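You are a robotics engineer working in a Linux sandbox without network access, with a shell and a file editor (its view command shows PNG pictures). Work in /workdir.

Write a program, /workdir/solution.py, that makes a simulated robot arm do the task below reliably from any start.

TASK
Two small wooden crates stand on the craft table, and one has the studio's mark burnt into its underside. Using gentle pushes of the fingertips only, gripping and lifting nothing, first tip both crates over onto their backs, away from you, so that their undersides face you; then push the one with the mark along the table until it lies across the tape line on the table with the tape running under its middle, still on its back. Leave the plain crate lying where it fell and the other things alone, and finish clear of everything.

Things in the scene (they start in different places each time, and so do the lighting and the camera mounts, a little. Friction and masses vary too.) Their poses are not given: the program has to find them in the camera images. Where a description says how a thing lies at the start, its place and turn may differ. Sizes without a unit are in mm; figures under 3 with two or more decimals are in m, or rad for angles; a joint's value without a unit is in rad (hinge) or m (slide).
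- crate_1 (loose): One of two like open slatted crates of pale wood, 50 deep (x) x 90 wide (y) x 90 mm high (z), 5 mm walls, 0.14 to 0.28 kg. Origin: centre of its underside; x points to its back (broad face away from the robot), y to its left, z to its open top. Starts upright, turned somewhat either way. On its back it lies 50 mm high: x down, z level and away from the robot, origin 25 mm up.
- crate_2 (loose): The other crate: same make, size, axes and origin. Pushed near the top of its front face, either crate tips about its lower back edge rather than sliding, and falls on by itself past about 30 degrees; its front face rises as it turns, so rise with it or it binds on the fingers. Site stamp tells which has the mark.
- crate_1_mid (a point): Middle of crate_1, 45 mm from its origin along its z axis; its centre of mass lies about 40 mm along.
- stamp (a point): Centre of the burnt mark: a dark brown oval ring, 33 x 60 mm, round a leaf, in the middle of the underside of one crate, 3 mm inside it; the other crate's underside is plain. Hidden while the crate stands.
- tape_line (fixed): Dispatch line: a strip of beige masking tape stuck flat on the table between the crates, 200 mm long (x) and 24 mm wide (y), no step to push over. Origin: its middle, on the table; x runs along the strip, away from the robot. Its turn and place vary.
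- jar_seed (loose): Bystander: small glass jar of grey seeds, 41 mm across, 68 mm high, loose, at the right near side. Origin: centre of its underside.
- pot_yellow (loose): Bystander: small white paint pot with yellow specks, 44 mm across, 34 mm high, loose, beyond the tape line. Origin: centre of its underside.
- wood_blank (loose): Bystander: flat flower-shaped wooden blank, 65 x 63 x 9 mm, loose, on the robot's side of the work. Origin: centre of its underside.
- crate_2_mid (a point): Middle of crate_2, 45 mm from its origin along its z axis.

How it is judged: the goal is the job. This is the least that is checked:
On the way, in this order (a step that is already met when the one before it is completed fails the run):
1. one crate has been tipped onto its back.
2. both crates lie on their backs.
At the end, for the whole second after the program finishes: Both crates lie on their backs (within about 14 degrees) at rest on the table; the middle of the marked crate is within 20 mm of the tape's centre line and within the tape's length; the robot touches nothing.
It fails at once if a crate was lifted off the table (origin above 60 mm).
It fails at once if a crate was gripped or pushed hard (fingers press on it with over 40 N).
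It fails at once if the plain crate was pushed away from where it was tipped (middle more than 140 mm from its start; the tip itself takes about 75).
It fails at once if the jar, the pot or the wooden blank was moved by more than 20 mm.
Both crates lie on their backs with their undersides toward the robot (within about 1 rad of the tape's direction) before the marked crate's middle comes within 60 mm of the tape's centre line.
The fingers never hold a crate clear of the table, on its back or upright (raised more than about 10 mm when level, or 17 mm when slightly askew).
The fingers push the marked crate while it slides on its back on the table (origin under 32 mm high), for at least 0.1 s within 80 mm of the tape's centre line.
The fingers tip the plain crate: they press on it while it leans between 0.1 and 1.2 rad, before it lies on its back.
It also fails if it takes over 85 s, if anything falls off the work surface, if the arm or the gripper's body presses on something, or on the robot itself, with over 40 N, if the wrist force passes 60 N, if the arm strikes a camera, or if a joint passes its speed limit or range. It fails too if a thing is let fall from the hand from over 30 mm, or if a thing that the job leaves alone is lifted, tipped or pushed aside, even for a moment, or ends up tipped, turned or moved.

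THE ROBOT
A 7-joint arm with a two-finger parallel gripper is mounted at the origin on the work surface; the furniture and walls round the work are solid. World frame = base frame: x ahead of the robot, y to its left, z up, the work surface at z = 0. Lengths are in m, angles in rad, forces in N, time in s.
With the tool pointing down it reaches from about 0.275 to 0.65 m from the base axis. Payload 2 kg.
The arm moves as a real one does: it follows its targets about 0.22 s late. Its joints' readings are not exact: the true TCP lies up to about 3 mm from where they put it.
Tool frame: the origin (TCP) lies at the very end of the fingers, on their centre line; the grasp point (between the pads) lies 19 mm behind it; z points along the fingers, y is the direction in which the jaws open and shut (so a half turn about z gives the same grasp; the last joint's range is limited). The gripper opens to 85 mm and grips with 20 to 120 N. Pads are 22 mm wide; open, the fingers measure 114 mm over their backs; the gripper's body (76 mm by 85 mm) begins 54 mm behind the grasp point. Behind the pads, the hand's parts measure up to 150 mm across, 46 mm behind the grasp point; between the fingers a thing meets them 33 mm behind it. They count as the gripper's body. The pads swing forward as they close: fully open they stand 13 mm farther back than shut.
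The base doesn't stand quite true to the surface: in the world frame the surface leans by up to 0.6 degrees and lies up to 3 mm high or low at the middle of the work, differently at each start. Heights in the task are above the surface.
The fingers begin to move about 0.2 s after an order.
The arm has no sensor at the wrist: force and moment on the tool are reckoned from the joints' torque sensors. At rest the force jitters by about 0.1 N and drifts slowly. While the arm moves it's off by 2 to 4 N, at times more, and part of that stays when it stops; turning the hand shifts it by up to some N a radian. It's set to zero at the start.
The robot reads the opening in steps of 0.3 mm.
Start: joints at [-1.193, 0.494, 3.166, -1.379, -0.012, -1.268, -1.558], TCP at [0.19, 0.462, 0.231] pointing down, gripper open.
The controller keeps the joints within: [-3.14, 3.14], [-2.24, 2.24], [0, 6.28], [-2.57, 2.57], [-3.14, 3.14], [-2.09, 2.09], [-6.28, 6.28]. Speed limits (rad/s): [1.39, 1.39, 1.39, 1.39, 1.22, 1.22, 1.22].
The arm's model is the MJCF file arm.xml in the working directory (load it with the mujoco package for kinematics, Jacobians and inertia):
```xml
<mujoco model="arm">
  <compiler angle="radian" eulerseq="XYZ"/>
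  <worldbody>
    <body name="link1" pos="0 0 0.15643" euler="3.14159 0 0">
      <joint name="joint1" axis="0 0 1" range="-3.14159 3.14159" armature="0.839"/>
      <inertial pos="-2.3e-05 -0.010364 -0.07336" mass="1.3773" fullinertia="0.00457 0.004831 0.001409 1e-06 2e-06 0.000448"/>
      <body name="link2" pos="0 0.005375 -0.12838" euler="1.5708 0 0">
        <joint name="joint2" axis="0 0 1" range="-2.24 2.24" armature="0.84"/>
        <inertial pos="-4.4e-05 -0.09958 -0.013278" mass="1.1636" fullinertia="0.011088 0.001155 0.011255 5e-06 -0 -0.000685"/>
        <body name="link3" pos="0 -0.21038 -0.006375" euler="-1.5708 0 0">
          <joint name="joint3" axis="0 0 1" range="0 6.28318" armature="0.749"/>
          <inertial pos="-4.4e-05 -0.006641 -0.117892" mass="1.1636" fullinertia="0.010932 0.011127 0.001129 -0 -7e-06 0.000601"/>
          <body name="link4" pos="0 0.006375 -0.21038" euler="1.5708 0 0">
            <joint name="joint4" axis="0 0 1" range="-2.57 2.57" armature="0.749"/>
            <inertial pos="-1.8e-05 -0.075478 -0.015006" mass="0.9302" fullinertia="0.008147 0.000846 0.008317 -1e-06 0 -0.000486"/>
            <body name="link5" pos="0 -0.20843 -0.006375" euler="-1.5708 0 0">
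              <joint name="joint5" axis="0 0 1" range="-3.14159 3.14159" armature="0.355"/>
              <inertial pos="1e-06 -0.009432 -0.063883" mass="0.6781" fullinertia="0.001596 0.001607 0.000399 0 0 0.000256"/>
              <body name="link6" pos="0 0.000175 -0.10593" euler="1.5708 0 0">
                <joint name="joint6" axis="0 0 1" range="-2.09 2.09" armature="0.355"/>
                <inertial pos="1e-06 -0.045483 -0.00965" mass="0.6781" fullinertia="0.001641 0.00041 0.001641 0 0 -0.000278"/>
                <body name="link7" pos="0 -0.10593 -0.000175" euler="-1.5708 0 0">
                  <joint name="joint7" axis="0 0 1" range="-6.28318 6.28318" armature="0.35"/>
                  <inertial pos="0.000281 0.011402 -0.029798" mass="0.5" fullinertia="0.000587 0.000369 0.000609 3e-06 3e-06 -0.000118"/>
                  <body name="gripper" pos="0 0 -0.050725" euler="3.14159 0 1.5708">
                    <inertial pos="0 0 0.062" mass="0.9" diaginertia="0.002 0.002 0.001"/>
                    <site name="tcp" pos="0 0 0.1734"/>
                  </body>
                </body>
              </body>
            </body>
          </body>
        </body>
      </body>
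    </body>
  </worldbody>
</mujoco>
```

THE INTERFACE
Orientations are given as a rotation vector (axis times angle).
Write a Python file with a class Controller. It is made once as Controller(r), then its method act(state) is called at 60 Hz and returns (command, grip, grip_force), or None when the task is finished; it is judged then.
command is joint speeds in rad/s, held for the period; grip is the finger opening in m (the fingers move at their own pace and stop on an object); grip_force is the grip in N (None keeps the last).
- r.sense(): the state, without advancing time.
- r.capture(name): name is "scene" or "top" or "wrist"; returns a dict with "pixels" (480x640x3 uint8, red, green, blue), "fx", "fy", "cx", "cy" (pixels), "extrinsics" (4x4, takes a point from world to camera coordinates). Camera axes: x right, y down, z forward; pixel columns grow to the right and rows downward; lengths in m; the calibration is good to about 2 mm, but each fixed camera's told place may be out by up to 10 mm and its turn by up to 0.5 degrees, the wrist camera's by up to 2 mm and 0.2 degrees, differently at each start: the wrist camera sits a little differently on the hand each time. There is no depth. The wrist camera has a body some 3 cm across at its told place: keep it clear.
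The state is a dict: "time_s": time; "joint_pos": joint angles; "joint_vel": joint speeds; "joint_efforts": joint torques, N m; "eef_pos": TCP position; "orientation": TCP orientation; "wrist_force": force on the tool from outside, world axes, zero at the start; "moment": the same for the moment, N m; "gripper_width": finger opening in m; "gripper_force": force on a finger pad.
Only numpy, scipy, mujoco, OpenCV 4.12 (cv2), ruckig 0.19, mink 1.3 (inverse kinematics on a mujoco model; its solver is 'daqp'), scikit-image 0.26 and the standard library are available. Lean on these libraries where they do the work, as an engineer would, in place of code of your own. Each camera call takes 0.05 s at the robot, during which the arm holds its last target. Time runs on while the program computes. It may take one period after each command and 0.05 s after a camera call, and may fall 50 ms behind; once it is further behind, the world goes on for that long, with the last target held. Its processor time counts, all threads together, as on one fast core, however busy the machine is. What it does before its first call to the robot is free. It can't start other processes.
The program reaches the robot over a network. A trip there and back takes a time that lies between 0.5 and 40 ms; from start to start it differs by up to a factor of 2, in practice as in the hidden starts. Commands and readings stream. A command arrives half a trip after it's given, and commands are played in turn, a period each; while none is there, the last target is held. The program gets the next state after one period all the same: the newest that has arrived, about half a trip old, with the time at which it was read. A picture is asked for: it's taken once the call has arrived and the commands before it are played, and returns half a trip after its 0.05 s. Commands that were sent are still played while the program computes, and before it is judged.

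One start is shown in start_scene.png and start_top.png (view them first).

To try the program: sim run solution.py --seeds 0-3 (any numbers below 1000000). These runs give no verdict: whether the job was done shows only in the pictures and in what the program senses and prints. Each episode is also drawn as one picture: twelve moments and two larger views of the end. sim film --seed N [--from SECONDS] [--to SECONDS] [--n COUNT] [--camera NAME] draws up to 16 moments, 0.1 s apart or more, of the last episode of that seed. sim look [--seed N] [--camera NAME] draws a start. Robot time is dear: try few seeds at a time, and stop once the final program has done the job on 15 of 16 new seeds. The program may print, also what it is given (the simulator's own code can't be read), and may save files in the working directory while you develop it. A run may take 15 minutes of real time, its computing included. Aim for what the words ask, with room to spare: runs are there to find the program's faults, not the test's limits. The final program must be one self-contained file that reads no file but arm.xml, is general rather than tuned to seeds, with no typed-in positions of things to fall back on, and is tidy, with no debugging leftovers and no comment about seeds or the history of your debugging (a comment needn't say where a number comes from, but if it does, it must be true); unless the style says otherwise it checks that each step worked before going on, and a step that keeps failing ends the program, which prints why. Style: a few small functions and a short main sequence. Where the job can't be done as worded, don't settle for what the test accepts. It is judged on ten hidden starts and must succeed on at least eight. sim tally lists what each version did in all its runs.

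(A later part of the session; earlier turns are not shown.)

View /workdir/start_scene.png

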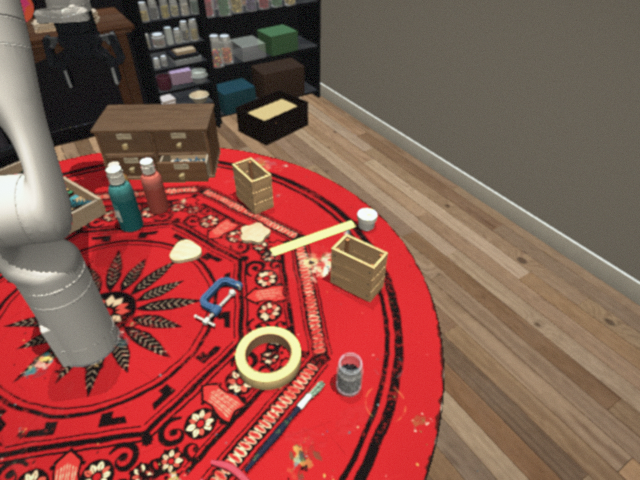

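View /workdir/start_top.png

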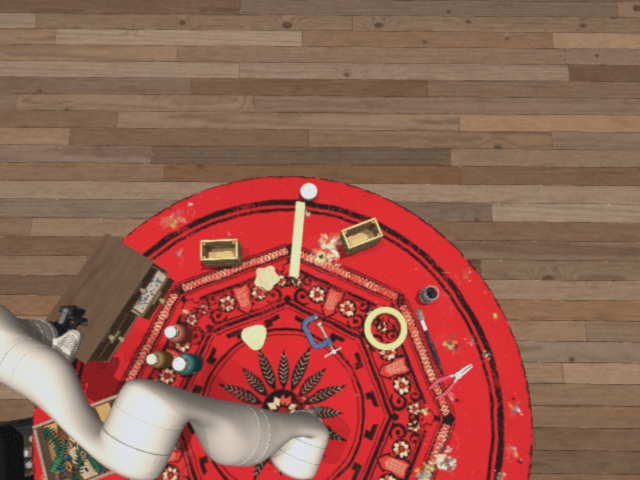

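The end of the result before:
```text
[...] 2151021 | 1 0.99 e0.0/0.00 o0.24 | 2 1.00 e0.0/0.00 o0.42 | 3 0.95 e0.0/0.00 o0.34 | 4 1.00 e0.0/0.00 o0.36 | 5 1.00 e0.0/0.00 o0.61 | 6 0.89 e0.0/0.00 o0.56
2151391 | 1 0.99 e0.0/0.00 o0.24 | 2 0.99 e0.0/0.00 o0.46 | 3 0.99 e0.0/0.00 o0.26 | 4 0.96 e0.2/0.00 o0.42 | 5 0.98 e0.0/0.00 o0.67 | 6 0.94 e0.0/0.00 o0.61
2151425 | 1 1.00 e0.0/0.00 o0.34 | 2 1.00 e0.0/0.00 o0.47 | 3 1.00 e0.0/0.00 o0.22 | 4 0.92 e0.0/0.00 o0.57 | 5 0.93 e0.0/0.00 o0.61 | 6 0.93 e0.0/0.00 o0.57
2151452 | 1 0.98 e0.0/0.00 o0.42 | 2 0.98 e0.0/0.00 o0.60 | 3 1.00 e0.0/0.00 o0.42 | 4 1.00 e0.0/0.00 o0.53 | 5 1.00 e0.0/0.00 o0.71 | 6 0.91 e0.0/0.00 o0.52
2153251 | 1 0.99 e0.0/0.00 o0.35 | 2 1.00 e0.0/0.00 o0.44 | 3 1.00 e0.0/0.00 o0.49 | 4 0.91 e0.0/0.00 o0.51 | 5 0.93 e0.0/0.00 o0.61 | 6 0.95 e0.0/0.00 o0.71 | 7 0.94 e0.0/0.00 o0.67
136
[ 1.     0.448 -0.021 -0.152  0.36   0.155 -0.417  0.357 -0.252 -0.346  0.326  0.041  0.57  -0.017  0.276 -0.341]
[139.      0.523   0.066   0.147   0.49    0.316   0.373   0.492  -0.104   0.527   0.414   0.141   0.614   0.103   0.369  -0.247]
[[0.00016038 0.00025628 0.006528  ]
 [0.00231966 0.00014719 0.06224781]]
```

```bash
cd /workdir; cat solution.py; python - <<'E'
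from solution import *
import pickle
np.set_printoptions(precision=3,suppress=True)
for seed,tape,cr,ds in pickle.load(open('d/lay.pkl','rb'))[:3]:
    for y in (.012,-.012,.04):
        c=np.r_[place([0,y,0],tape)[:2],tape[2]+.2]; p,e=sliding_path(c,tape,ds); print(y,e-c,np.array(relative(e,tape)))
E
```

```text
"""Tip two crates onto their backs, then push the marked one onto the tape line.

A pose on the table is (x, y, yaw); a crate's yaw points away from the robot,
whether it stands or lies. A hand pose is (TCP position, Rotation).
"""
import cv2
import mink
import mujoco
import numpy as np
import ruckig
from scipy.interpolate import CubicSpline
from scipy.ndimage import map_coordinates
from scipy.optimize import least_squares
from scipy.spatial.transform import Rotation, Slerp

PERIOD = 1 / 60
JOINT_SPEED = 0.85          # rad/s
FAST, SLOW = 0.25, 0.04     # m/s, in free space and in contact
FORCE_LIMIT = 25.0          # N
GRIP_FORCE = 20.0           # N
TRIES = 3
SEEN = 0.7                  # share of a thing's silhouette that must lie on edges in a picture

DEPTH, WIDTH, HEIGHT = 0.05, 0.09, 0.09     # a standing crate
PAD = 0.011                 # half the width of a fingertip
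CAMERA_OFFSET = 0.048       # of the wrist camera from the fingers' centre line
SHUT, SPREAD = 0.004, 0.04   # finger openings for tipping and for sliding
LEAN = 0.08                 # the hand leans so that only the fingertips touch
BANK = 0.4                  # and banks to keep its knuckles off what stands beside a crate
REACH = 0.65                # of the upright hand
STANDOFF = 0.013            # gap to a crate as the fingers come down beside it
TIP_HEIGHT, SLIDE_HEIGHT = 0.075, 0.028     # of the fingertips as they push
TIP_CLEAR, SLIDE_CLEAR = 0.13, 0.11         # and as they come and go
ROOM = 0.025                # gap wanted between a sliding crate and other things
ON_TAPE = 0.010             # accepted distance of the crate's middle from the centre line


class Failure(Exception):
    """A step did not work; the message says why."""


# ---------------------------------------------------------------- geometry

def place(points, pose):
    """Points given in the frame of a table pose, in the world."""
    return Rotation.from_euler("z", pose[2]).apply(points) + [pose[0], pose[1], 0]


def relative(points, poses):
    """(x, y) of world points in the frames of table poses (broadcast)."""
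    dx, dy = points[..., 0] - poses[..., 0], points[..., 1] - poses[..., 1]
    c, s = np.cos(poses[..., 2]), np.sin(poses[..., 2])
    return c * dx + s * dy, c * dy - s * dx


def ahead(pose, distance):
    return pose + distance * np.array([np.cos(pose[2]), np.sin(pose[2]), 0])


def side_of(tape, crate):
    """+1 for a crate left of the tape, -1 for one to its right."""
    return 1 if relative(crate, tape)[1] > 0 else -1


def box(x, y, z):
    return np.array([[i * x / 2, j * y / 2, k * z] for i in (-1, 1) for j in (-1, 1) for k in (0, 1)])


def cylinder(diameter, z):
    angles = np.linspace(0, 2 * np.pi, 16, endpoint=False)
    return np.array([[diameter / 2 * np.cos(a), diameter / 2 * np.sin(a), h] for a in angles for h in (0, z)])


def hand(heading, lean, bank=0.0):
    """Fingers down, jaws across `heading`; `lean` puts the tips ahead of the wrist, `bank` to the left of it."""
    return Rotation.from_euler("ZXY", [heading, bank + np.pi, lean])


STANDING, LYING, TAPE = box(DEPTH, WIDTH, HEIGHT), box(HEIGHT, WIDTH, DEPTH), box(0.2, 0.024, 0)
BLANK, POT, JAR = cylinder(0.065, 0.009), cylinder(0.044, 0.034), cylinder(0.041, 0.068)


# ------------------------------------------------------------------ vision

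class View:
    """A picture, as maps (0..1) of the colours that stand out from the red cloth."""

    def __init__(self, shot):
        lens = np.array([[shot["fx"], 0, shot["cx"]], [0, shot["fy"], shot["cy"]], [0, 0, 1]])
        self.matrix = lens @ np.asarray(shot["extrinsics"])[:3]
        r, g, b = cv2.split(cv2.GaussianBlur(shot["pixels"].astype(np.float32), (0, 0), 0.6))
        not_red = np.clip((g / (r + 10) - 0.35) / 0.3, 0, 1)
        yellow = (g - b) / (g + b + 20)
        self.channels = r / 255, g / 255, b / 255
        self.wood = not_red * np.clip(yellow / 0.14, 0, 1)
        self.pale = not_red * np.clip((g - 70) / 70, 0, 1)
        self.grey = not_red * np.clip((0.1 - yellow) / 0.05, 0, 1)

    def project(self, points):
        p = points @ self.matrix[:, :3].T + self.matrix[:, 3]
        return p[..., :2] / p[..., 2:]


def sample(image, pixels):
    return map_coordinates(image, [pixels[..., 1], pixels[..., 0]], order=1, mode="nearest")


def search(view, image, shape, centre, reach, yaws=(0.0,)):
    """Pose within `reach` (x, y) of `centre` where the shape's silhouette stands out most, and its contrast."""
    cell, rim = 0.002, 5
    half = int(np.linalg.norm(shape, axis=1).max() / cell) + rim
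    span = (np.array(reach) / cell).astype(int)
    corner = centre[:2] - (span + half) * cell
    warp = view.matrix @ [[cell, 0, corner[0]], [0, cell, corner[1]], [0, 0, shape[:, 2].mean()], [0, 0, 1]]
    plan = cv2.warpPerspective(image, warp, tuple(2 * (span + half) + 1), flags=cv2.INTER_LINEAR | cv2.WARP_INVERSE_MAP)
    found = []
    for yaw in yaws:
        pixels = view.project(place(shape, [*centre[:2], yaw]))
        cells = cv2.perspectiveTransform(pixels[None], np.linalg.inv(warp))[0] - span
        inside = np.zeros((2 * half + 1,) * 2, np.float32)
        cv2.fillConvexPoly(inside, cv2.convexHull(np.round(cells).astype(np.int32)), 1)
        around = cv2.dilate(inside, np.ones((2 * rim + 1,) * 2)) - inside
        contrasts = cv2.matchTemplate(plan, inside / inside.sum() - around / around.sum(), cv2.TM_CCORR)
        _, contrast, _, at = cv2.minMaxLoc(contrasts)
        found.append((np.r_[centre[:2] + (at - span) * cell, yaw], contrast))
    return max(found, key=lambda item: item[1])


def outline(view, shape, pose):
    """Points of the shape along its silhouette, and their outward normals in the picture."""
    pixels = view.project(place(shape, pose))
    hull = cv2.convexHull(pixels.astype(np.float32), returnPoints=False)[:, 0]
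    points, normals = [], []
    for a, b in zip(hull, np.roll(hull, -1)):
        du, dv = pixels[b] - pixels[a]
        length = np.hypot(du, dv)
        for along in np.arange(2, length - 2, 2):
            points.append(shape[a] + (shape[b] - shape[a]) * along / length)
            normals.append([dv / length, -du / length])
    return np.array(points), np.array(normals)


def edge_strength(view, image, pixels, normals):
    """How clearly the thing shown by `image` ends at the pixels. Any change of colour counts too,
    since a crate at the table's edge is seen against the wooden floor."""
    def sides(layer):
        return [sum(sample(layer, pixels + sign * gap * normals) for gap in (0.7, 1.7)) / 2 for sign in (-1, 1)]

    inside, outside = sides(image)
    change = np.linalg.norm([np.subtract(*sides(channel)) for channel in view.channels], axis=0)
    return inside - outside + 1.5 * inside * change


def fit(view, image, shape, pose):
    """Pose refined on the picture's edges, and the share of the silhouette that lies on an edge."""
    for reach in (8, 4, 3):
        points, normals = outline(view, shape, pose)
        pixels = view.project(place(points, pose))
        steps = np.arange(-reach, reach + 0.1, 0.25)
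        strength = edge_strength(view, image, pixels[:, None] + steps[:, None] * normals[:, None], normals[:, None])
        edges = pixels + steps[strength.argmax(1), None] * normals
        sharp = strength.max(1) > 0.25

        def misses(trial):
            return ((view.project(place(points, trial)) - edges) * normals).sum(1)[sharp]

        pose = least_squares(lambda trial: np.r_[misses(trial), (trial - pose) * [100, 100, 1]], pose,
                             loss="soft_l1", x_scale=[0.001, 0.001, 0.02], max_nfev=12).x
    return pose, np.sum(np.abs(misses(pose)) < 2) / len(points)


def find_crate(view, shape, near, reach=(0.05, 0.05)):
    """Best pose of a STANDING or LYING crate near a table pose, and its support in the picture."""
    pose, _ = search(view, view.wood, shape, near, reach, near[2] + np.linspace(-0.7, 0.7, 15))
    # The floor behind a crate can draw the search off, so the fit starts from several poses.
    starts = [near] + [ahead(pose, step) for step in (0, -0.012, 0.012, 0.024)]
    return max((fit(view, view.wood, shape, start) for start in starts), key=lambda item: item[1])


def survey(view):
    """The tape's pose, the standing crates' poses (left, right) and the bystanders as discs (x, y, radius)."""
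    workspace, size = np.array([0.46, 0.0]), (0.19, 0.25)
    tape, _ = search(view, view.pale, TAPE, workspace, size, np.linspace(-0.6, 0.6, 25))
    tape, support = fit(view, view.pale, TAPE, tape)
    if support < SEEN:
        raise Failure("the tape line is not to be seen")

    def beside_tape(x, y):
        return np.r_[place([x, y, 0], tape)[:2], tape[2]]

    crates, supports = zip(*(find_crate(view, STANDING, beside_tape(-0.05, y), (0.14, 0.15)) for y in (0.22, -0.22)))
    if min(supports) < SEEN:
        raise Failure("there is not a standing crate to be seen on each side of the tape")
    discs = []
    for name, shape, image, centre, reach in (
            ("wooden blank", BLANK, view.pale, beside_tape(-0.11, 0), (0.085, 0.2)),
            ("paint pot", POT, view.pale * view.grey, beside_tape(0.12, 0), (0.08, 0.16)),
            ("jar", JAR, view.grey, crates[1] - [0.07, 0.12, 0], (0.16, 0.14))):
        pose, contrast = search(view, image, shape, centre, reach)
        if contrast < 0.3:
            raise Failure(f"the {name} is not to be seen")
        discs.append([*pose[:2], shape[:, 0].max()])
    return tape, crates, np.array(discs)


def mark_strength(view, crate):
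    """Share of the middle of a lying crate's underside that is covered by dark lines (not by broad shadows)."""
    y, z = np.meshgrid(np.linspace(-0.04, 0.04, 81), np.linspace(-0.021, 0.021, 43))
    face = np.c_[np.full(y.size, -HEIGHT / 2), y.ravel(), DEPTH / 2 + z.ravel()]
    patch = sample(sum(view.channels), view.project(place(face, crate))).reshape(y.shape)
    wood = cv2.morphologyEx(patch, cv2.MORPH_CLOSE, np.ones((15, 15)))
    return np.mean((patch < 0.8 * wood)[np.hypot(y / 0.030, z / 0.0165) < 1])


# ---------------------------------------------------------------- planning

def tipping_path(crate, side):
    """Hand poses that meet the front face near its top and rise with it about the lower back edge."""
    angles = np.linspace(-0.18, 0.75, 21)
    x = DEPTH / 2 - DEPTH * np.cos(angles) + TIP_HEIGHT * np.sin(angles) - PAD
    z = DEPTH * np.sin(angles) + TIP_HEIGHT * np.cos(angles)
    return [(point, hand(crate[2], LEAN, side * BANK)) for point in place(np.c_[x, 0 * x, z], crate)]


def gaps(poses, half_x, half_y, discs):
    """Distance of each disc from a rectangle at each pose; negative where they overlap."""
    x, y = relative(discs[None], poses[:, None])
    x, y = np.abs(x) - half_x, np.abs(y) - half_y
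    return np.hypot(x.clip(0), y.clip(0)) + np.maximum(x, y).clip(max=0) - discs[:, 2]


def rim_discs(crate):
    """The outline of a lying crate as discs of no size."""
    corners = LYING[[0, 2, 6, 4]]
    return place(np.linspace(corners, np.roll(corners, 1, axis=0), 5, endpoint=False).reshape(-1, 3), crate)


def advancing_path(crate, tape, discs):
    """Hand poses that push a lying crate by its underside until it is level with the gap between
    blank and pot, and the crate's pose at the end. No poses if it lies far enough out already."""
    blank, pot = discs[:2]
    gap_x = (blank[0] + blank[2] + pot[0] - pot[2]) / 2
    distance = min(max(gap_x, tape[0]) + 0.005 - crate[0], 0.07)
    end = ahead(crate, distance)
    if distance < 0.012 or gaps(end[None], HEIGHT / 2, WIDTH / 2, discs).min() < ROOM:
        return [], crate
    rotation = hand(crate[2], LEAN, side_of(tape, crate) * BANK)
    steps = np.linspace(-STANDOFF, distance, 12) - HEIGHT / 2 - PAD
    return [(place([x, 0, SLIDE_HEIGHT], crate), rotation) for x in steps], end


def route(crate, tape, end_along, end_turn, bulge, swerve):
    """Poses of a crate on a gentle curve that ends on the tape's centre line."""
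    t = np.linspace(0, 1, 21)[:, None]
    along, turn = np.array([np.cos(tape[2]), np.sin(tape[2]), 0]), np.array([0, 0, 1])
    end = tape + end_along * along + end_turn * turn
    return crate + t * (end - crate) + 4 * t * (1 - t) * (bulge * along + swerve * turn)


def pusher(poses, side, x):
    """Table poses of the fingertips at `x` on the crate's outer side wall, starting from a stand-off."""
    poses = np.vstack([poses[0], poses])
    y = np.full(len(poses), side * (WIDTH / 2 + PAD))
    y[0] += side * STANDOFF
    c, s = np.cos(poses[:, 2]), np.sin(poses[:, 2])
    return poses + np.c_[c * x - s * y, s * x + c * y, 0 * y]


def sliding_path(crate, tape, discs):
    """Hand poses that slide a lying crate onto the tape past the discs, and the crate's pose at the end.

    Two spread fingertips carry the crate along with them as long as the line
    of the table's friction force passes between them and is not too oblique.
    """
    side = side_of(tape, crate)
    friction_radius, mass_x = 0.055, -0.005

    def layout(choice):
        poses = route(crate, tape, *choice[:4])
        fingers = pusher(poses, side, choice[4])
        room = np.vstack([gaps(poses, HEIGHT / 2, WIDTH / 2, discs), gaps(fingers, SPREAD / 2 + 0.015, PAD, discs)])
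        return poses, fingers, room.min(1)

    def costs(choice):
        poses, _, room = layout(choice)
        dx, dy = relative(poses[1:], poses[:-1])
        force_x = mass_x + (friction_radius ** 2 * np.diff(poses[:, 2]) + side * WIDTH / 2 * dx) / dy
        return np.r_[((ROOM - room).clip(0) / 0.011) ** 2, ((force_x - choice[4]) / 0.02) ** 2,
                     (dx / dy / 0.4) ** 2, choice / limits]

    limits = np.array([0.06, 0.6, 0.05, 0.4, 0.012])
    start = np.clip([relative(crate, tape)[0], crate[2] - tape[2], 0, 0, 0], -0.9 * limits, 0.9 * limits)
    best = least_squares(costs, start, bounds=(-limits, limits), x_scale=limits, max_nfev=40).x
    poses, fingers, room = layout(best)
    if room.min() < 0:
        raise Failure("there is no free way to push the marked crate to the tape")
    # The wrist banks away from the robot as far as the arm's reach allows.
    bank = -side * np.clip((REACH - np.hypot(*fingers[0, :2])) / 0.22, -0.15, BANK)
    path = [(np.array([x, y, SLIDE_HEIGHT]), hand(yaw - side * np.pi / 2, LEAN, bank)) for x, y, yaw in fingers]
    return path, poses[-1]


def viewpoint(target, height, heading, lean, distance):
    """Hand pose that aims the wrist camera at `height` above `target`, the fingertips `distance` short of it."""
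    rotation = hand(heading, lean)
    return np.r_[target[:2], height] + rotation.apply([CAMERA_OFFSET, 0, -distance]), rotation


def raised(pose, z):
    return np.r_[pose[0][:2], z], pose[1]


# ------------------------------------------------------------------ motion

class Arm:
    """Moves are generators that yield one joint speed command a period."""

    def __init__(self, robot):
        model = mujoco.MjModel.from_xml_path("arm.xml")
        self.robot = robot
        self.state = robot.sense()
        self.opening = SHUT
        self.target = np.array(self.state["joint_pos"])
        self.config = mink.Configuration(model)
        self.limits = [mink.ConfigurationLimit(model, min_distance_from_limits=0.04)]
        self.tcp = mink.FrameTask("tcp", "site", position_cost=1.0, orientation_cost=0.3)
        self.elbow_up = mink.PostureTask(model, cost=[0, 0, 0.01, 0, 0, 0, 0])
        self.elbow_up.set_target(self.target)

    def pose(self):
        """The hand pose last commanded."""
        self.config.update(self.target)
        matrix = self.config.get_transform_frame_to_world("tcp", "site").as_matrix()
        return matrix[:3, 3], Rotation.from_matrix(matrix[:3, :3])

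    def solve(self, poses):
        """Joint angles from the present target through the hand poses."""
        self.config.update(self.target)
        joints = [self.target]
        for position, rotation in poses:
            self.tcp.set_target(mink.SE3(np.r_[rotation.as_quat()[[3, 0, 1, 2]], position]))
            for _ in range(3):
                step = mink.solve_ik(self.config, [self.tcp, self.elbow_up], 1.0, "daqp", 1e-6, limits=self.limits)
                self.config.integrate_inplace(step, 1.0)
            error = self.tcp.compute_error(self.config)
            if np.linalg.norm(error[:3]) > 0.003 or np.linalg.norm(error[3:]) > 0.03:
                raise Failure(f"the hand cannot reach {np.round(position, 3)}")
            joints.append(self.config.q)
        return np.array(joints)

    def follow(self, poses, speed, guarded=True):
        """Pass smoothly through closely spaced hand poses and stop at the last."""
        travel = np.linalg.norm(np.diff([self.pose()[0]] + [pose[0] for pose in poses], axis=0), axis=1)
        joints = self.solve(poses)
        durations = np.maximum(travel / speed, np.abs(np.diff(joints, axis=0)).max(1) / JOINT_SPEED)
        path = CubicSpline(np.r_[0, np.cumsum(durations + 1e-4)], joints)
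        goal, timing = ruckig.InputParameter(1), ruckig.Trajectory(1)
        goal.target_position = [path.x[-1]]
        goal.max_velocity, goal.max_acceleration, goal.max_jerk = [1.0], [3.0], [20.0]
        ruckig.Ruckig(1).calculate(goal, timing)
        for time in np.arange(PERIOD, timing.duration + PERIOD, PERIOD):
            if guarded and np.linalg.norm(self.state["wrist_force"]) > FORCE_LIMIT:
                raise Failure("the hand met something hard")
            previous, self.target = self.target, path(timing.at_time(min(time, timing.duration))[0][0])
            yield (self.target - previous) / PERIOD

    def move(self, pose, speed=FAST, guarded=True):
        """Go straight to a hand pose."""
        position, rotation = self.pose()
        t = np.linspace(0, 1, 16)[1:]
        rotations = Slerp([0, 1], Rotation.concatenate([rotation, pose[1]]))(t)
        yield from self.follow(list(zip(position + t[:, None] * (pose[0] - position), rotations)), speed, guarded)

    def settle(self):
        """Wait for the arm to catch up with its target."""
        for tick in range(90):
            if tick > 18 and np.abs(self.state["joint_vel"]).max() < 0.01:
                return
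            yield np.zeros(7)

    def look(self, pose):
        yield from self.move(pose)
        yield from self.settle()
        return View(self.robot.capture("wrist"))

    def stroke(self, path, clear_height):
        """Come down on the start of a path, push along it, and leave upwards, drawing back."""
        yield from self.move(raised(path[0], clear_height))
        yield from self.move(path[0], FAST / 2)
        yield from self.settle()
        yield from self.follow(path[1:], SLOW)
        yield from self.settle()
        position, rotation = path[-1]
        away = position + rotation.apply([-0.008, 0, -0.012]), rotation
        yield from self.move(away, FAST / 2)
        yield from self.move(raised(away, clear_height))


# -------------------------------------------------------------------- task

def measure(arm, shape, guess, heading):
    """Look down on a crate with the wrist camera; returns its pose and the view."""
    for attempt in range(TRIES):
        view = yield from arm.look(viewpoint(guess, shape[:, 2].max(), heading, 0.1, 0.13 + 0.04 * attempt))
        crate, support = find_crate(view, shape, guess)
        if support > SEEN:
            return crate, view
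    raise Failure(f"no {'standing' if shape is STANDING else 'lying'} crate is to be seen where one should be")


def tip_over(arm, crate, tape):
    """Tip a standing crate onto its back; returns its new pose and how marked its underside looks."""
    for _ in range(TRIES):
        yield from arm.stroke(tipping_path(crate, side_of(tape, crate)), TIP_CLEAR)
        expected = ahead(crate, (DEPTH + HEIGHT) / 2)
        view = yield from arm.look(viewpoint(expected, DEPTH / 2, tape[2], 0.55, 0.15))
        lying, support = find_crate(view, LYING, expected)
        standing, rival = find_crate(view, STANDING, (crate + expected) / 2, (0.06, 0.06))
        if support > max(rival, SEEN):
            return lying, mark_strength(view, lying)
        crate, _ = yield from measure(arm, STANDING, standing, crate[2])
    raise Failure("a crate will not tip over")


def deliver(arm, crate, tape, discs):
    """Push a lying crate until its middle is seen over the tape's centre line; returns the distance left."""
    arm.opening = SPREAD
    path, expected = advancing_path(crate, tape, discs)
    if path:
        yield from arm.stroke(path, SLIDE_CLEAR)
    heading = tape[2] - side_of(tape, crate) * np.pi / 2
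    crate, _ = yield from measure(arm, LYING, expected, heading)
    for _ in range(TRIES):
        path, expected = sliding_path(crate, tape, discs)
        yield from arm.stroke(path, SLIDE_CLEAR)
        crate, view = yield from measure(arm, LYING, expected, heading)
        seen, support = fit(view, view.pale, TAPE, tape)
        if support > SEEN / 3:      # the crate hides much of the tape
            tape = seen
        along, across = relative(crate, tape)
        if abs(across) < ON_TAPE and abs(along) < 0.08:
            return abs(across)
    raise Failure("the marked crate will not come to rest on the tape")


def job(arm):
    tape, guesses, discs = survey(View(arm.robot.capture("top")))
    crates, marks, errors = [], [], []
    for guess in guesses:
        standing, _ = yield from measure(arm, STANDING, guess, guess[2])
        lying, mark = yield from tip_over(arm, standing, tape)
        crates.append(lying)
        marks.append(mark)
        errors.append(standing - guess)

    # The wrist camera's view of the crates corrects what the top camera saw.
    shift = np.r_[np.mean(errors, axis=0)[:2], 0]
    plain, marked = np.argsort(marks)
    if marks[marked] < 2 * marks[plain] + 0.06:
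        raise Failure("the undersides look alike")
    miss = yield from deliver(arm, crates[marked], tape + shift, np.vstack([discs + shift, rim_discs(crates[plain])]))
    print(f"Done: the marked crate lies {miss * 1000:.0f} mm from the tape's centre line.")


def main(arm):
    try:
        yield from job(arm)
    except Failure as reason:
        print(f"Stopped: {reason}.")
        pose = arm.pose()
        yield from arm.move(raised(pose, max(pose[0][2], SLIDE_CLEAR) + 0.01), FAST / 2, guarded=False)
    yield from arm.settle()


class Controller:
    def __init__(self, r):
        self.arm = Arm(r)
        self.commands = main(self.arm)

    def act(self, state):
        self.arm.state = state
        command = next(self.commands, None)
        return None if command is None else (command, self.arm.opening, GRIP_FORCE)
0.012 [ 0.002 -0.012 -0.036] [0.003 0.   ]
-0.012 [-0.002  0.012  0.003] [-0.003 -0.   ]
0.04 [ 0.005 -0.04  -0.126] [ 0.007 -0.   ]
0.012 [ 0.002 -0.012 -0.036] [0.003 0.   ]
-0.012 [-0.003  0.012  0.003] [-0.003 -0.   ]
0.04 [ 0.006 -0.04  -0.126] [0.007 0.   ]
0.012 [ 0.002 -0.012 -0.036] [0.003 0.   ]
-0.012 [-0.003  0.012  0.003] [-0.003  0.   ]
0.04 [ 0.006 -0.04  -0.126] [ 0.007 -0.   ]
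```

```bash
cd /workdir; sed -i 's/^SHUT, SPREAD = 0.004, 0.04   #/SHUT, SPREAD = 0.004, 0.04  #/; s/    workspace, size = np.array(\[0.46, 0.0\]), (0.19, 0.25)/&     # the table within reach, ahead of the robot/' solution.py
cat > films.py <<'E'
import sys,glob,cv2,numpy as np,os
T=[]
for s in sys.argv[1:]:
    im=cv2.imread(max(glob.glob(f'pics/film_*_{s}.png'),key=os.path.getmtime))
    z=lambda a:cv2.resize(a,(300,300),interpolation=cv2.INTER_CUBIC)
    t=np.hstack([z(im[65:205,80:220]),z(im[515:655,980:1120]),im[675:975,120:480]]); cv2.putText(t,s,(5,20),0,.7,(255,255,255),2); T.append(t)
while len(T)%2: T.append(0*T[0])
cv2.imwrite('m.png',np.vstack([np.hstack(T[i:i+2]) for i in range(0,len(T),2)]))
E
sim run solution.py --seeds 1013 | grep -v -e printed -e drawn; sim run solution.py --seeds 2000-2007 | grep -v -e printed -e drawn; python films.py 1013 $(seq 2000 2007)
```

View /workdir/m.png

```text
seed 1013: ran (48.31 s, 0.95 s of it while the program computed)
  peaks (forces smoothed over 0.04 s; joint_speed as a share of its limit): {'wrist_N': 3.38, 'joint_speed': 0.7}
    Done: the marked crate lies 1 mm from the tape's centre line.
1 run
seed 2000: ran (41.92 s, 0.97 s of it while the program computed)
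  peaks (forces smoothed over 0.04 s; joint_speed as a share of its limit): {'wrist_N': 1.08, 'joint_speed': 0.7}
    Done: the marked crate lies 0 mm from the tape's centre line.
seed 2001: ran (54.07 s, 0.96 s of it while the program computed)
  peaks (forces smoothed over 0.04 s; joint_speed as a share of its limit): {'wrist_N': 2.13, 'joint_speed': 0.7}
    Done: the marked crate lies 1 mm from the tape's centre line.
seed 2002: ran (44.04 s, 0.99 s of it while the program computed)
  peaks (forces smoothed over 0.04 s; joint_speed as a share of its limit): {'wrist_N': 0.98, 'joint_speed': 0.7}
    Done: the marked crate lies 1 mm from the tape's centre line.
seed 2003: ran (52.68 s, 0.97 s of it while the program computed)
  peaks (forces smoothed over 0.04 s; joint_speed as a share of its limit): {'wrist_N': 3.51, 'joint_speed': 0.7}
    Done: the marked crate lies 2 mm from the tape's centre line.
seed 2004: ran (41.08 s, 0.95 s of it while the program computed)
  peaks (forces smoothed over 0.04 s; joint_speed as a share of its limit): {'wrist_N': 1.33, 'joint_speed': 0.7}
    Done: the marked crate lies 3 mm from the tape's centre line.
seed 2005: ran (46.35 s, 0.92 s of it while the program computed)
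  peaks (forces smoothed over 0.04 s; joint_speed as a share of its limit): {'wrist_N': 0.96, 'joint_speed': 0.7}
    Done: the marked crate lies 4 mm from the tape's centre line.
seed 2006: ran (45.09 s, 0.95 s of it while the program computed)
  peaks (forces smoothed over 0.04 s; joint_speed as a share of its limit): {'wrist_N': 1.32, 'joint_speed': 0.7}
    Done: the marked crate lies 1 mm from the tape's centre line.
seed 2007: ran (43.18 s, 0.97 s of it while the program computed)
  peaks (forces smoothed over 0.04 s; joint_speed as a share of its limit): {'wrist_N': 1.69, 'joint_speed': 0.7}
    Done: the marked crate lies 0 mm from the tape's centre line.
8 run
```

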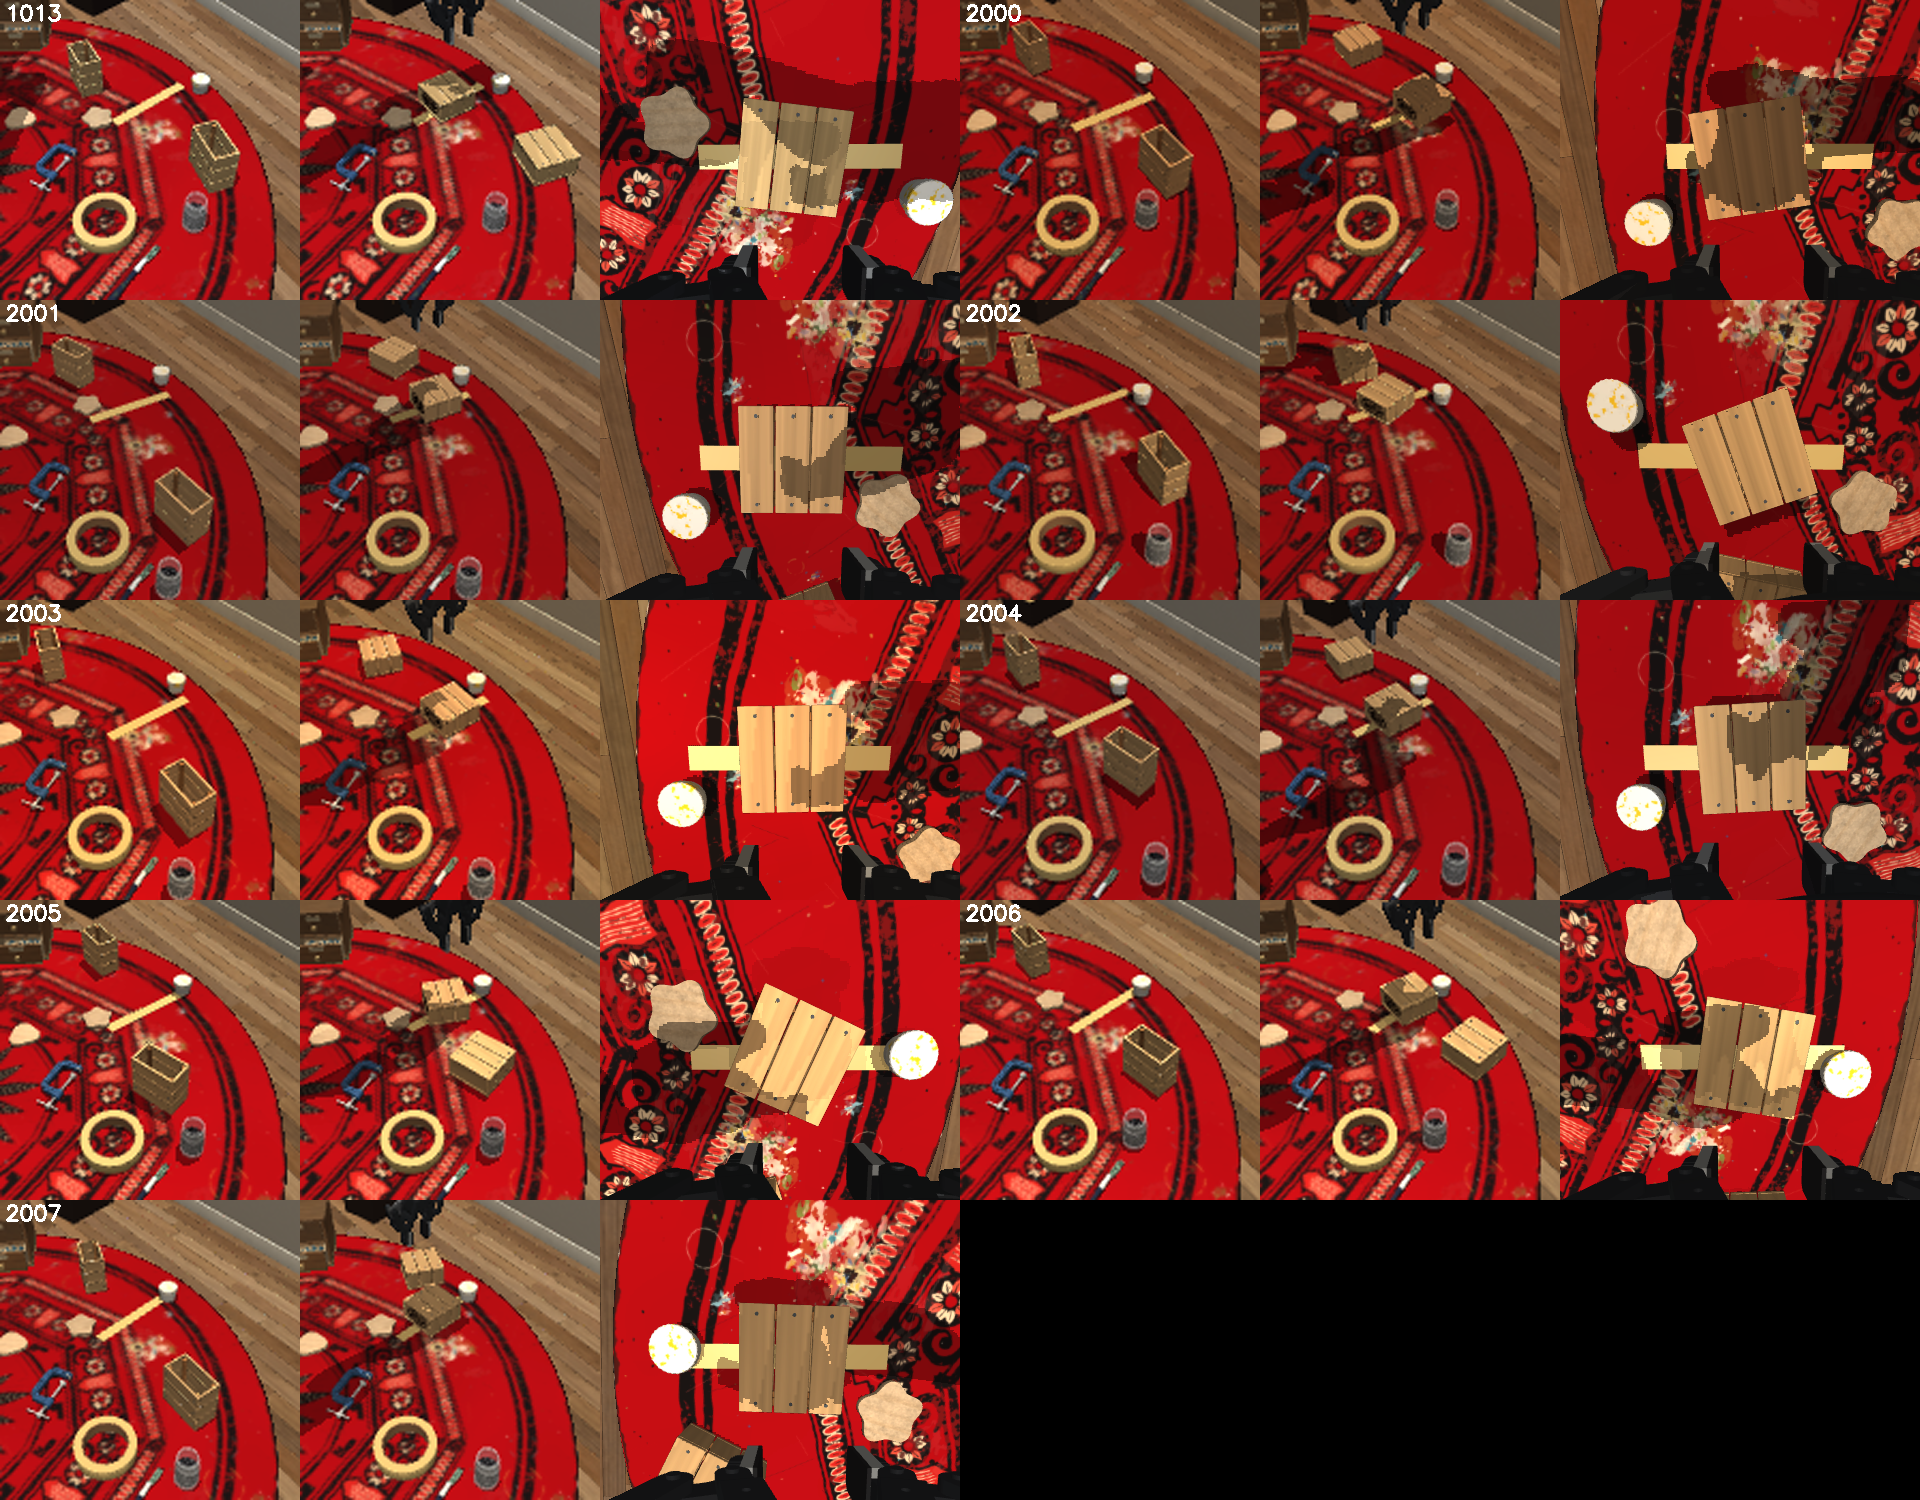

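```bash
cd /workdir; sim run solution.py --seeds 2008-2015 | grep -v -e printed -e drawn; python films.py 1000 1002 1004 1009 1010 1011 1012 1014 1015; mv m.png m2.png; python films.py $(seq 2008 2015); sim tally
```

View /workdir/m.png

View /workdir/m2.png

```text
seed 2008: ran (42.32 s, 0.96 s of it while the program computed)
  peaks (forces smoothed over 0.04 s; joint_speed as a share of its limit): {'wrist_N': 2.65, 'joint_speed': 0.7}
    Done: the marked crate lies 2 mm from the tape's centre line.
seed 2009: ran (51.28 s, 0.97 s of it while the program computed)
  peaks (forces smoothed over 0.04 s; joint_speed as a share of its limit): {'wrist_N': 2.16, 'joint_speed': 0.7}
    Done: the marked crate lies 2 mm from the tape's centre line.
seed 2010: ran (44.61 s, 0.97 s of it while the program computed)
  peaks (forces smoothed over 0.04 s; joint_speed as a share of its limit): {'wrist_N': 1.23, 'joint_speed': 0.7}
    Done: the marked crate lies 1 mm from the tape's centre line.
seed 2011: ran (50.66 s, 0.93 s of it while the program computed)
  peaks (forces smoothed over 0.04 s; joint_speed as a share of its limit): {'wrist_N': 1.73, 'joint_speed': 0.7}
    Done: the marked crate lies 1 mm from the tape's centre line.
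seed 2012: ran (53.68 s, 0.96 s of it while the program computed)
  peaks (forces smoothed over 0.04 s; joint_speed as a share of its limit): {'wrist_N': 3.29, 'joint_speed': 0.7}
    Done: the marked crate lies 3 mm from the tape's centre line.
seed 2013: ran (41.78 s, 0.99 s of it while the program computed)
  peaks (forces smoothed over 0.04 s; joint_speed as a share of its limit): {'wrist_N': 1.22, 'joint_speed': 0.7}
    Done: the marked crate lies 1 mm from the tape's centre line.
seed 2014: ran (45.98 s, 0.92 s of it while the program computed)
  peaks (forces smoothed over 0.04 s; joint_speed as a share of its limit): {'wrist_N': 1.2, 'joint_speed': 0.7}
    Done: the marked crate lies 2 mm from the tape's centre line.
seed 2015: ran (50.13 s, 0.99 s of it while the program computed)
  peaks (forces smoothed over 0.04 s; joint_speed as a share of its limit): {'wrist_N': 1.72, 'joint_speed': 0.7}
    Done: the marked crate lies 2 mm from the tape's centre line.
8 run
version 1, probe0.py: 1 runs, on seeds 1; peak wrist force 0 N, highest fall 0 mm, largest shift of a thing to be left alone 0 mm
version 2, dbg.py: 1 runs, on seeds 1; peak wrist force 1 N, highest fall 1 mm, largest shift of a thing to be left alone 0 mm
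version 3, dbg.py: 5 runs, on seeds 14,28,61,117,137; peak wrist force 2 N, highest fall 3 mm, largest shift of a thing to be left alone 0 mm
version 4, dbg.py: 1 runs, on seeds 28; peak wrist force 1 N, highest fall 3 mm, largest shift of a thing to be left alone 0 mm
version 5, dbg.py: 8 runs, on seeds 1000-1007; peak wrist force 2 N, highest fall 3 mm, largest shift of a thing to be left alone 0 mm
version 6, solution.py: 8 runs, on seeds 1008-1015; peak wrist force 3 N, highest fall 2 mm, largest shift of a thing to be left alone 0 mm
version 7, dbg.py: 1 runs, on seeds 1013; peak wrist force 1 N, highest fall 1 mm, largest shift of a thing to be left alone 0 mm
version 8, solution.py as it stands: 17 runs, on seeds 1013,2000-2015; peak wrist force 4 N, highest fall 3 mm, largest shift of a thing to be left alone 0 mm
```

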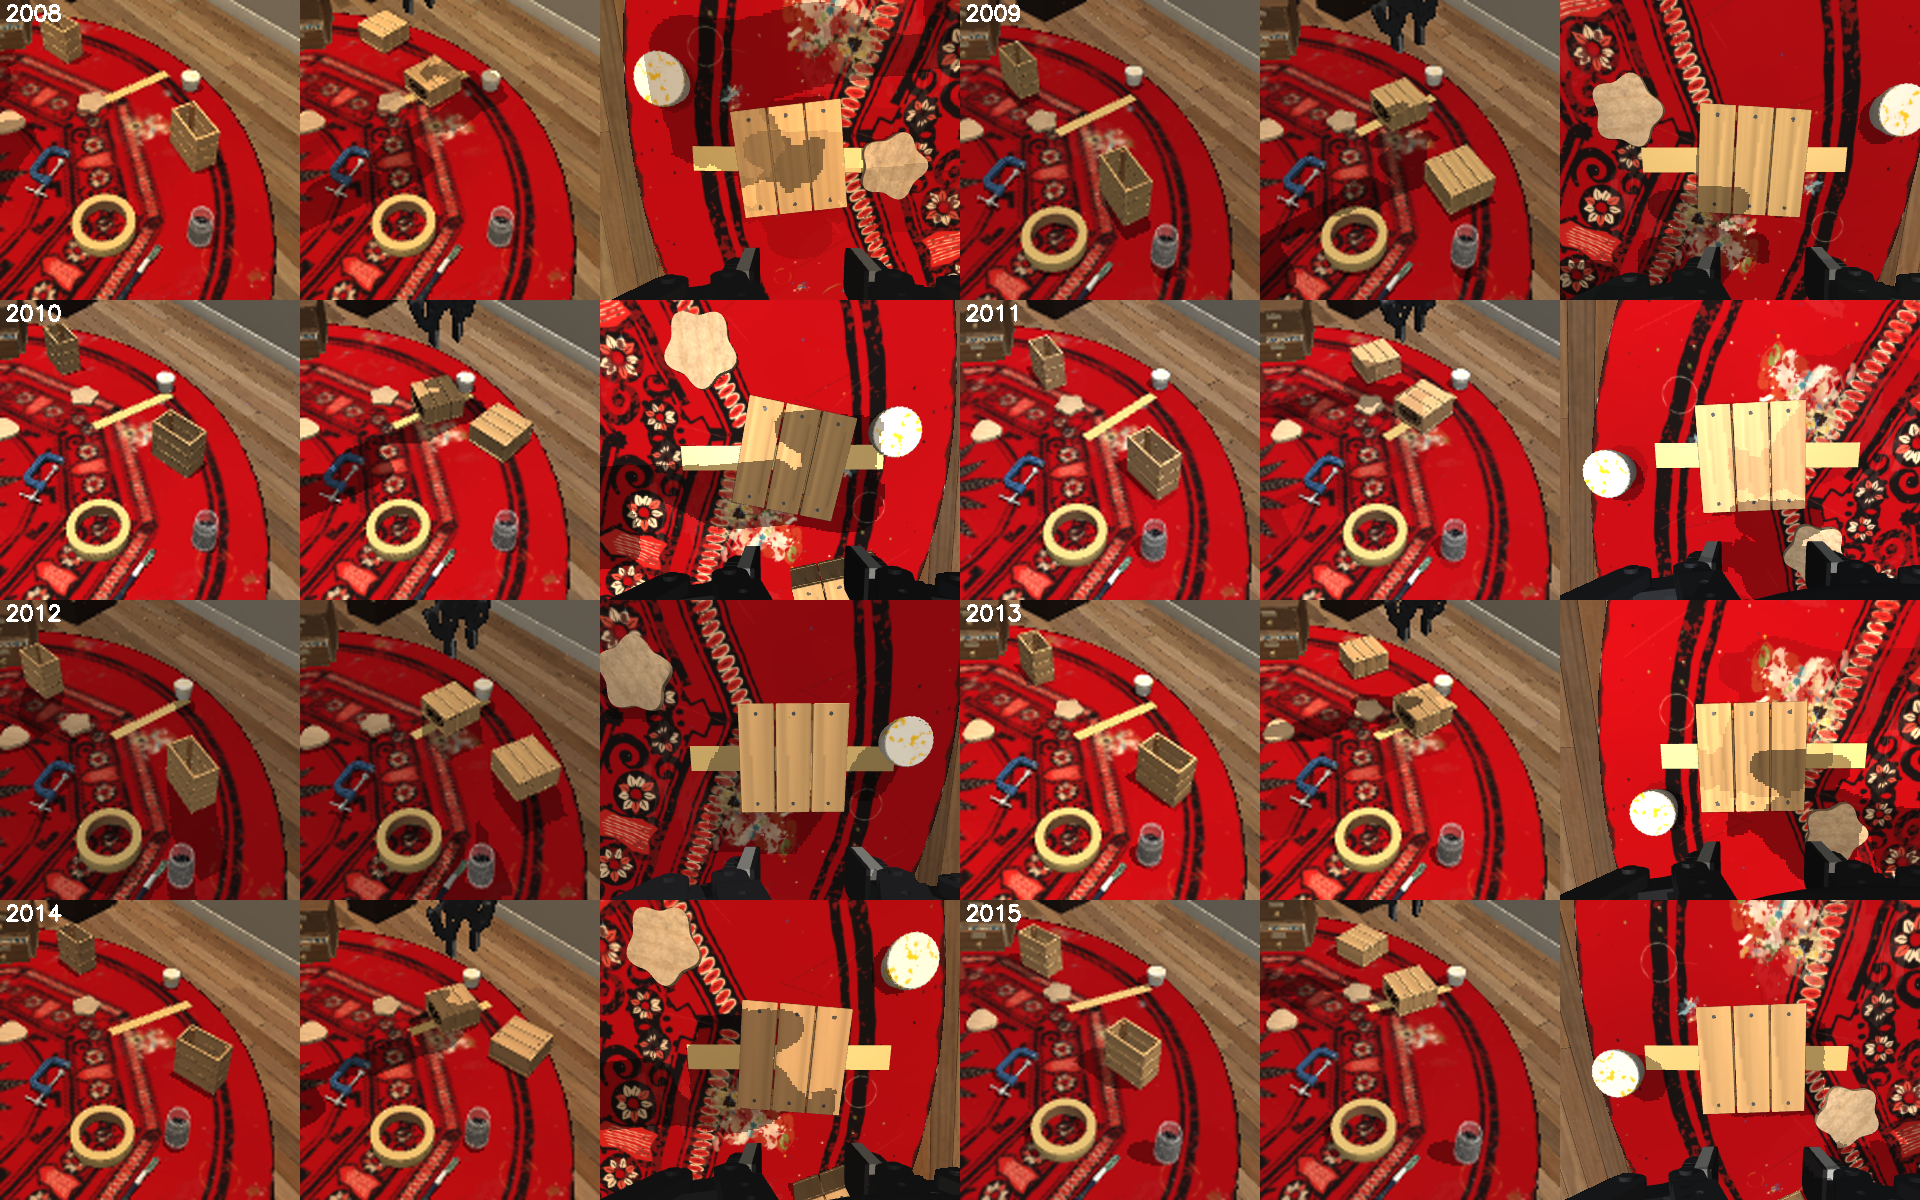

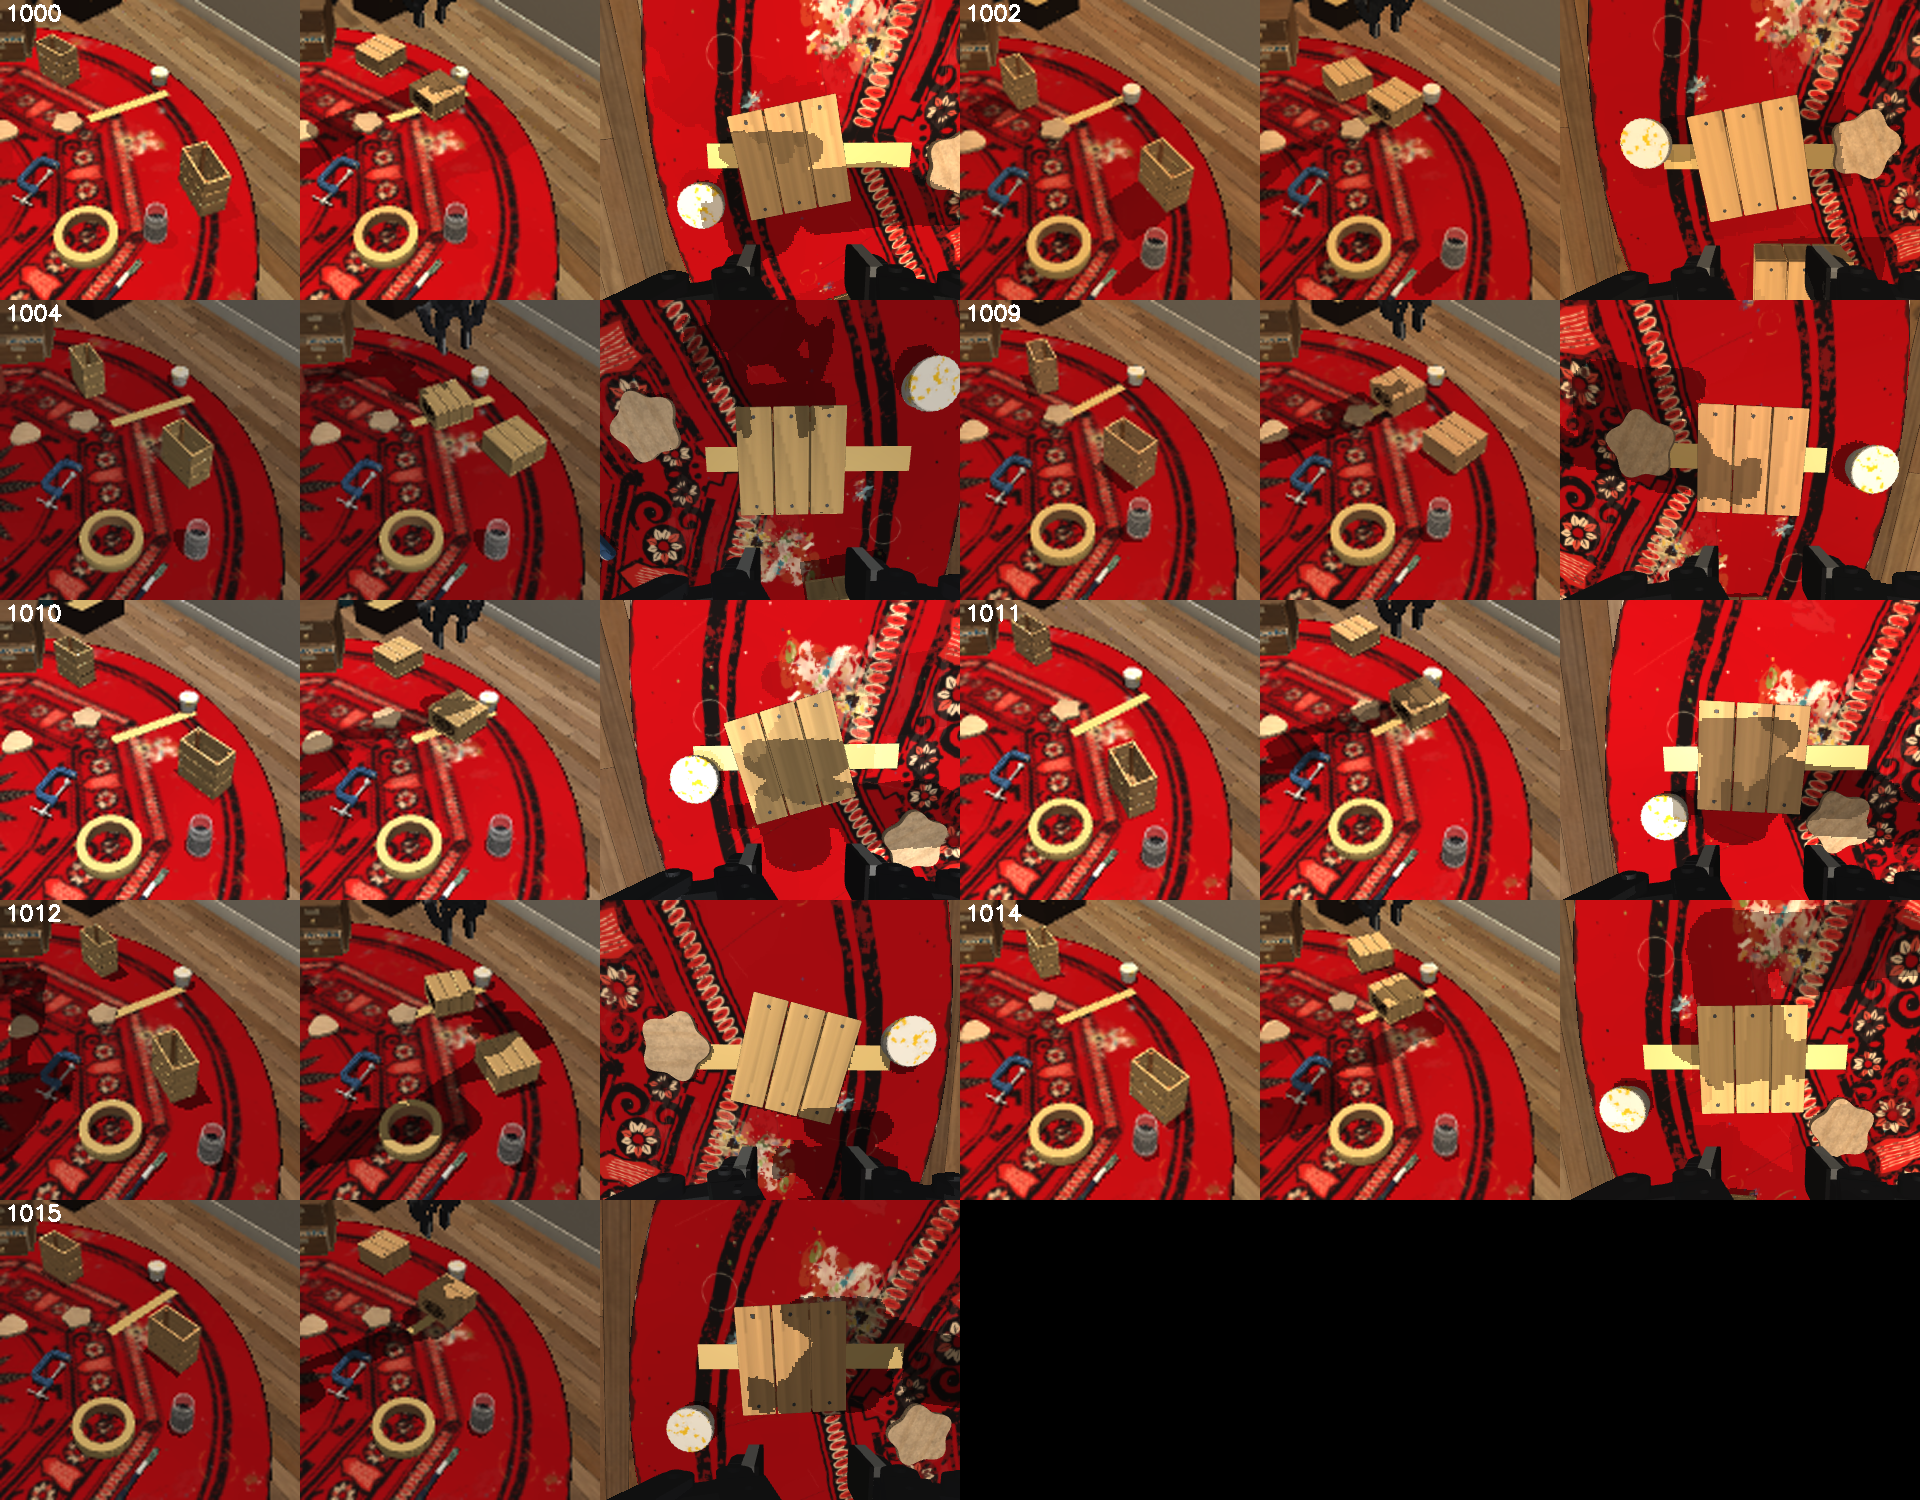

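```bash
cd /workdir; rm -rf d __pycache__ t[1-6].py vis.py show.py ends.py films.py dbg.py dbg_tail.py probe0.py o.txt m.png m2.png; ls; sim tally | tail -1
```

```text
arm.xml
pics
solution.py
start_scene.png
start_top.png
version 8, solution.py as it stands: 17 runs, on seeds 1013,2000-2015; peak wrist force 4 N, highest fall 3 mm, largest shift of a thing to be left alone 0 mm
```

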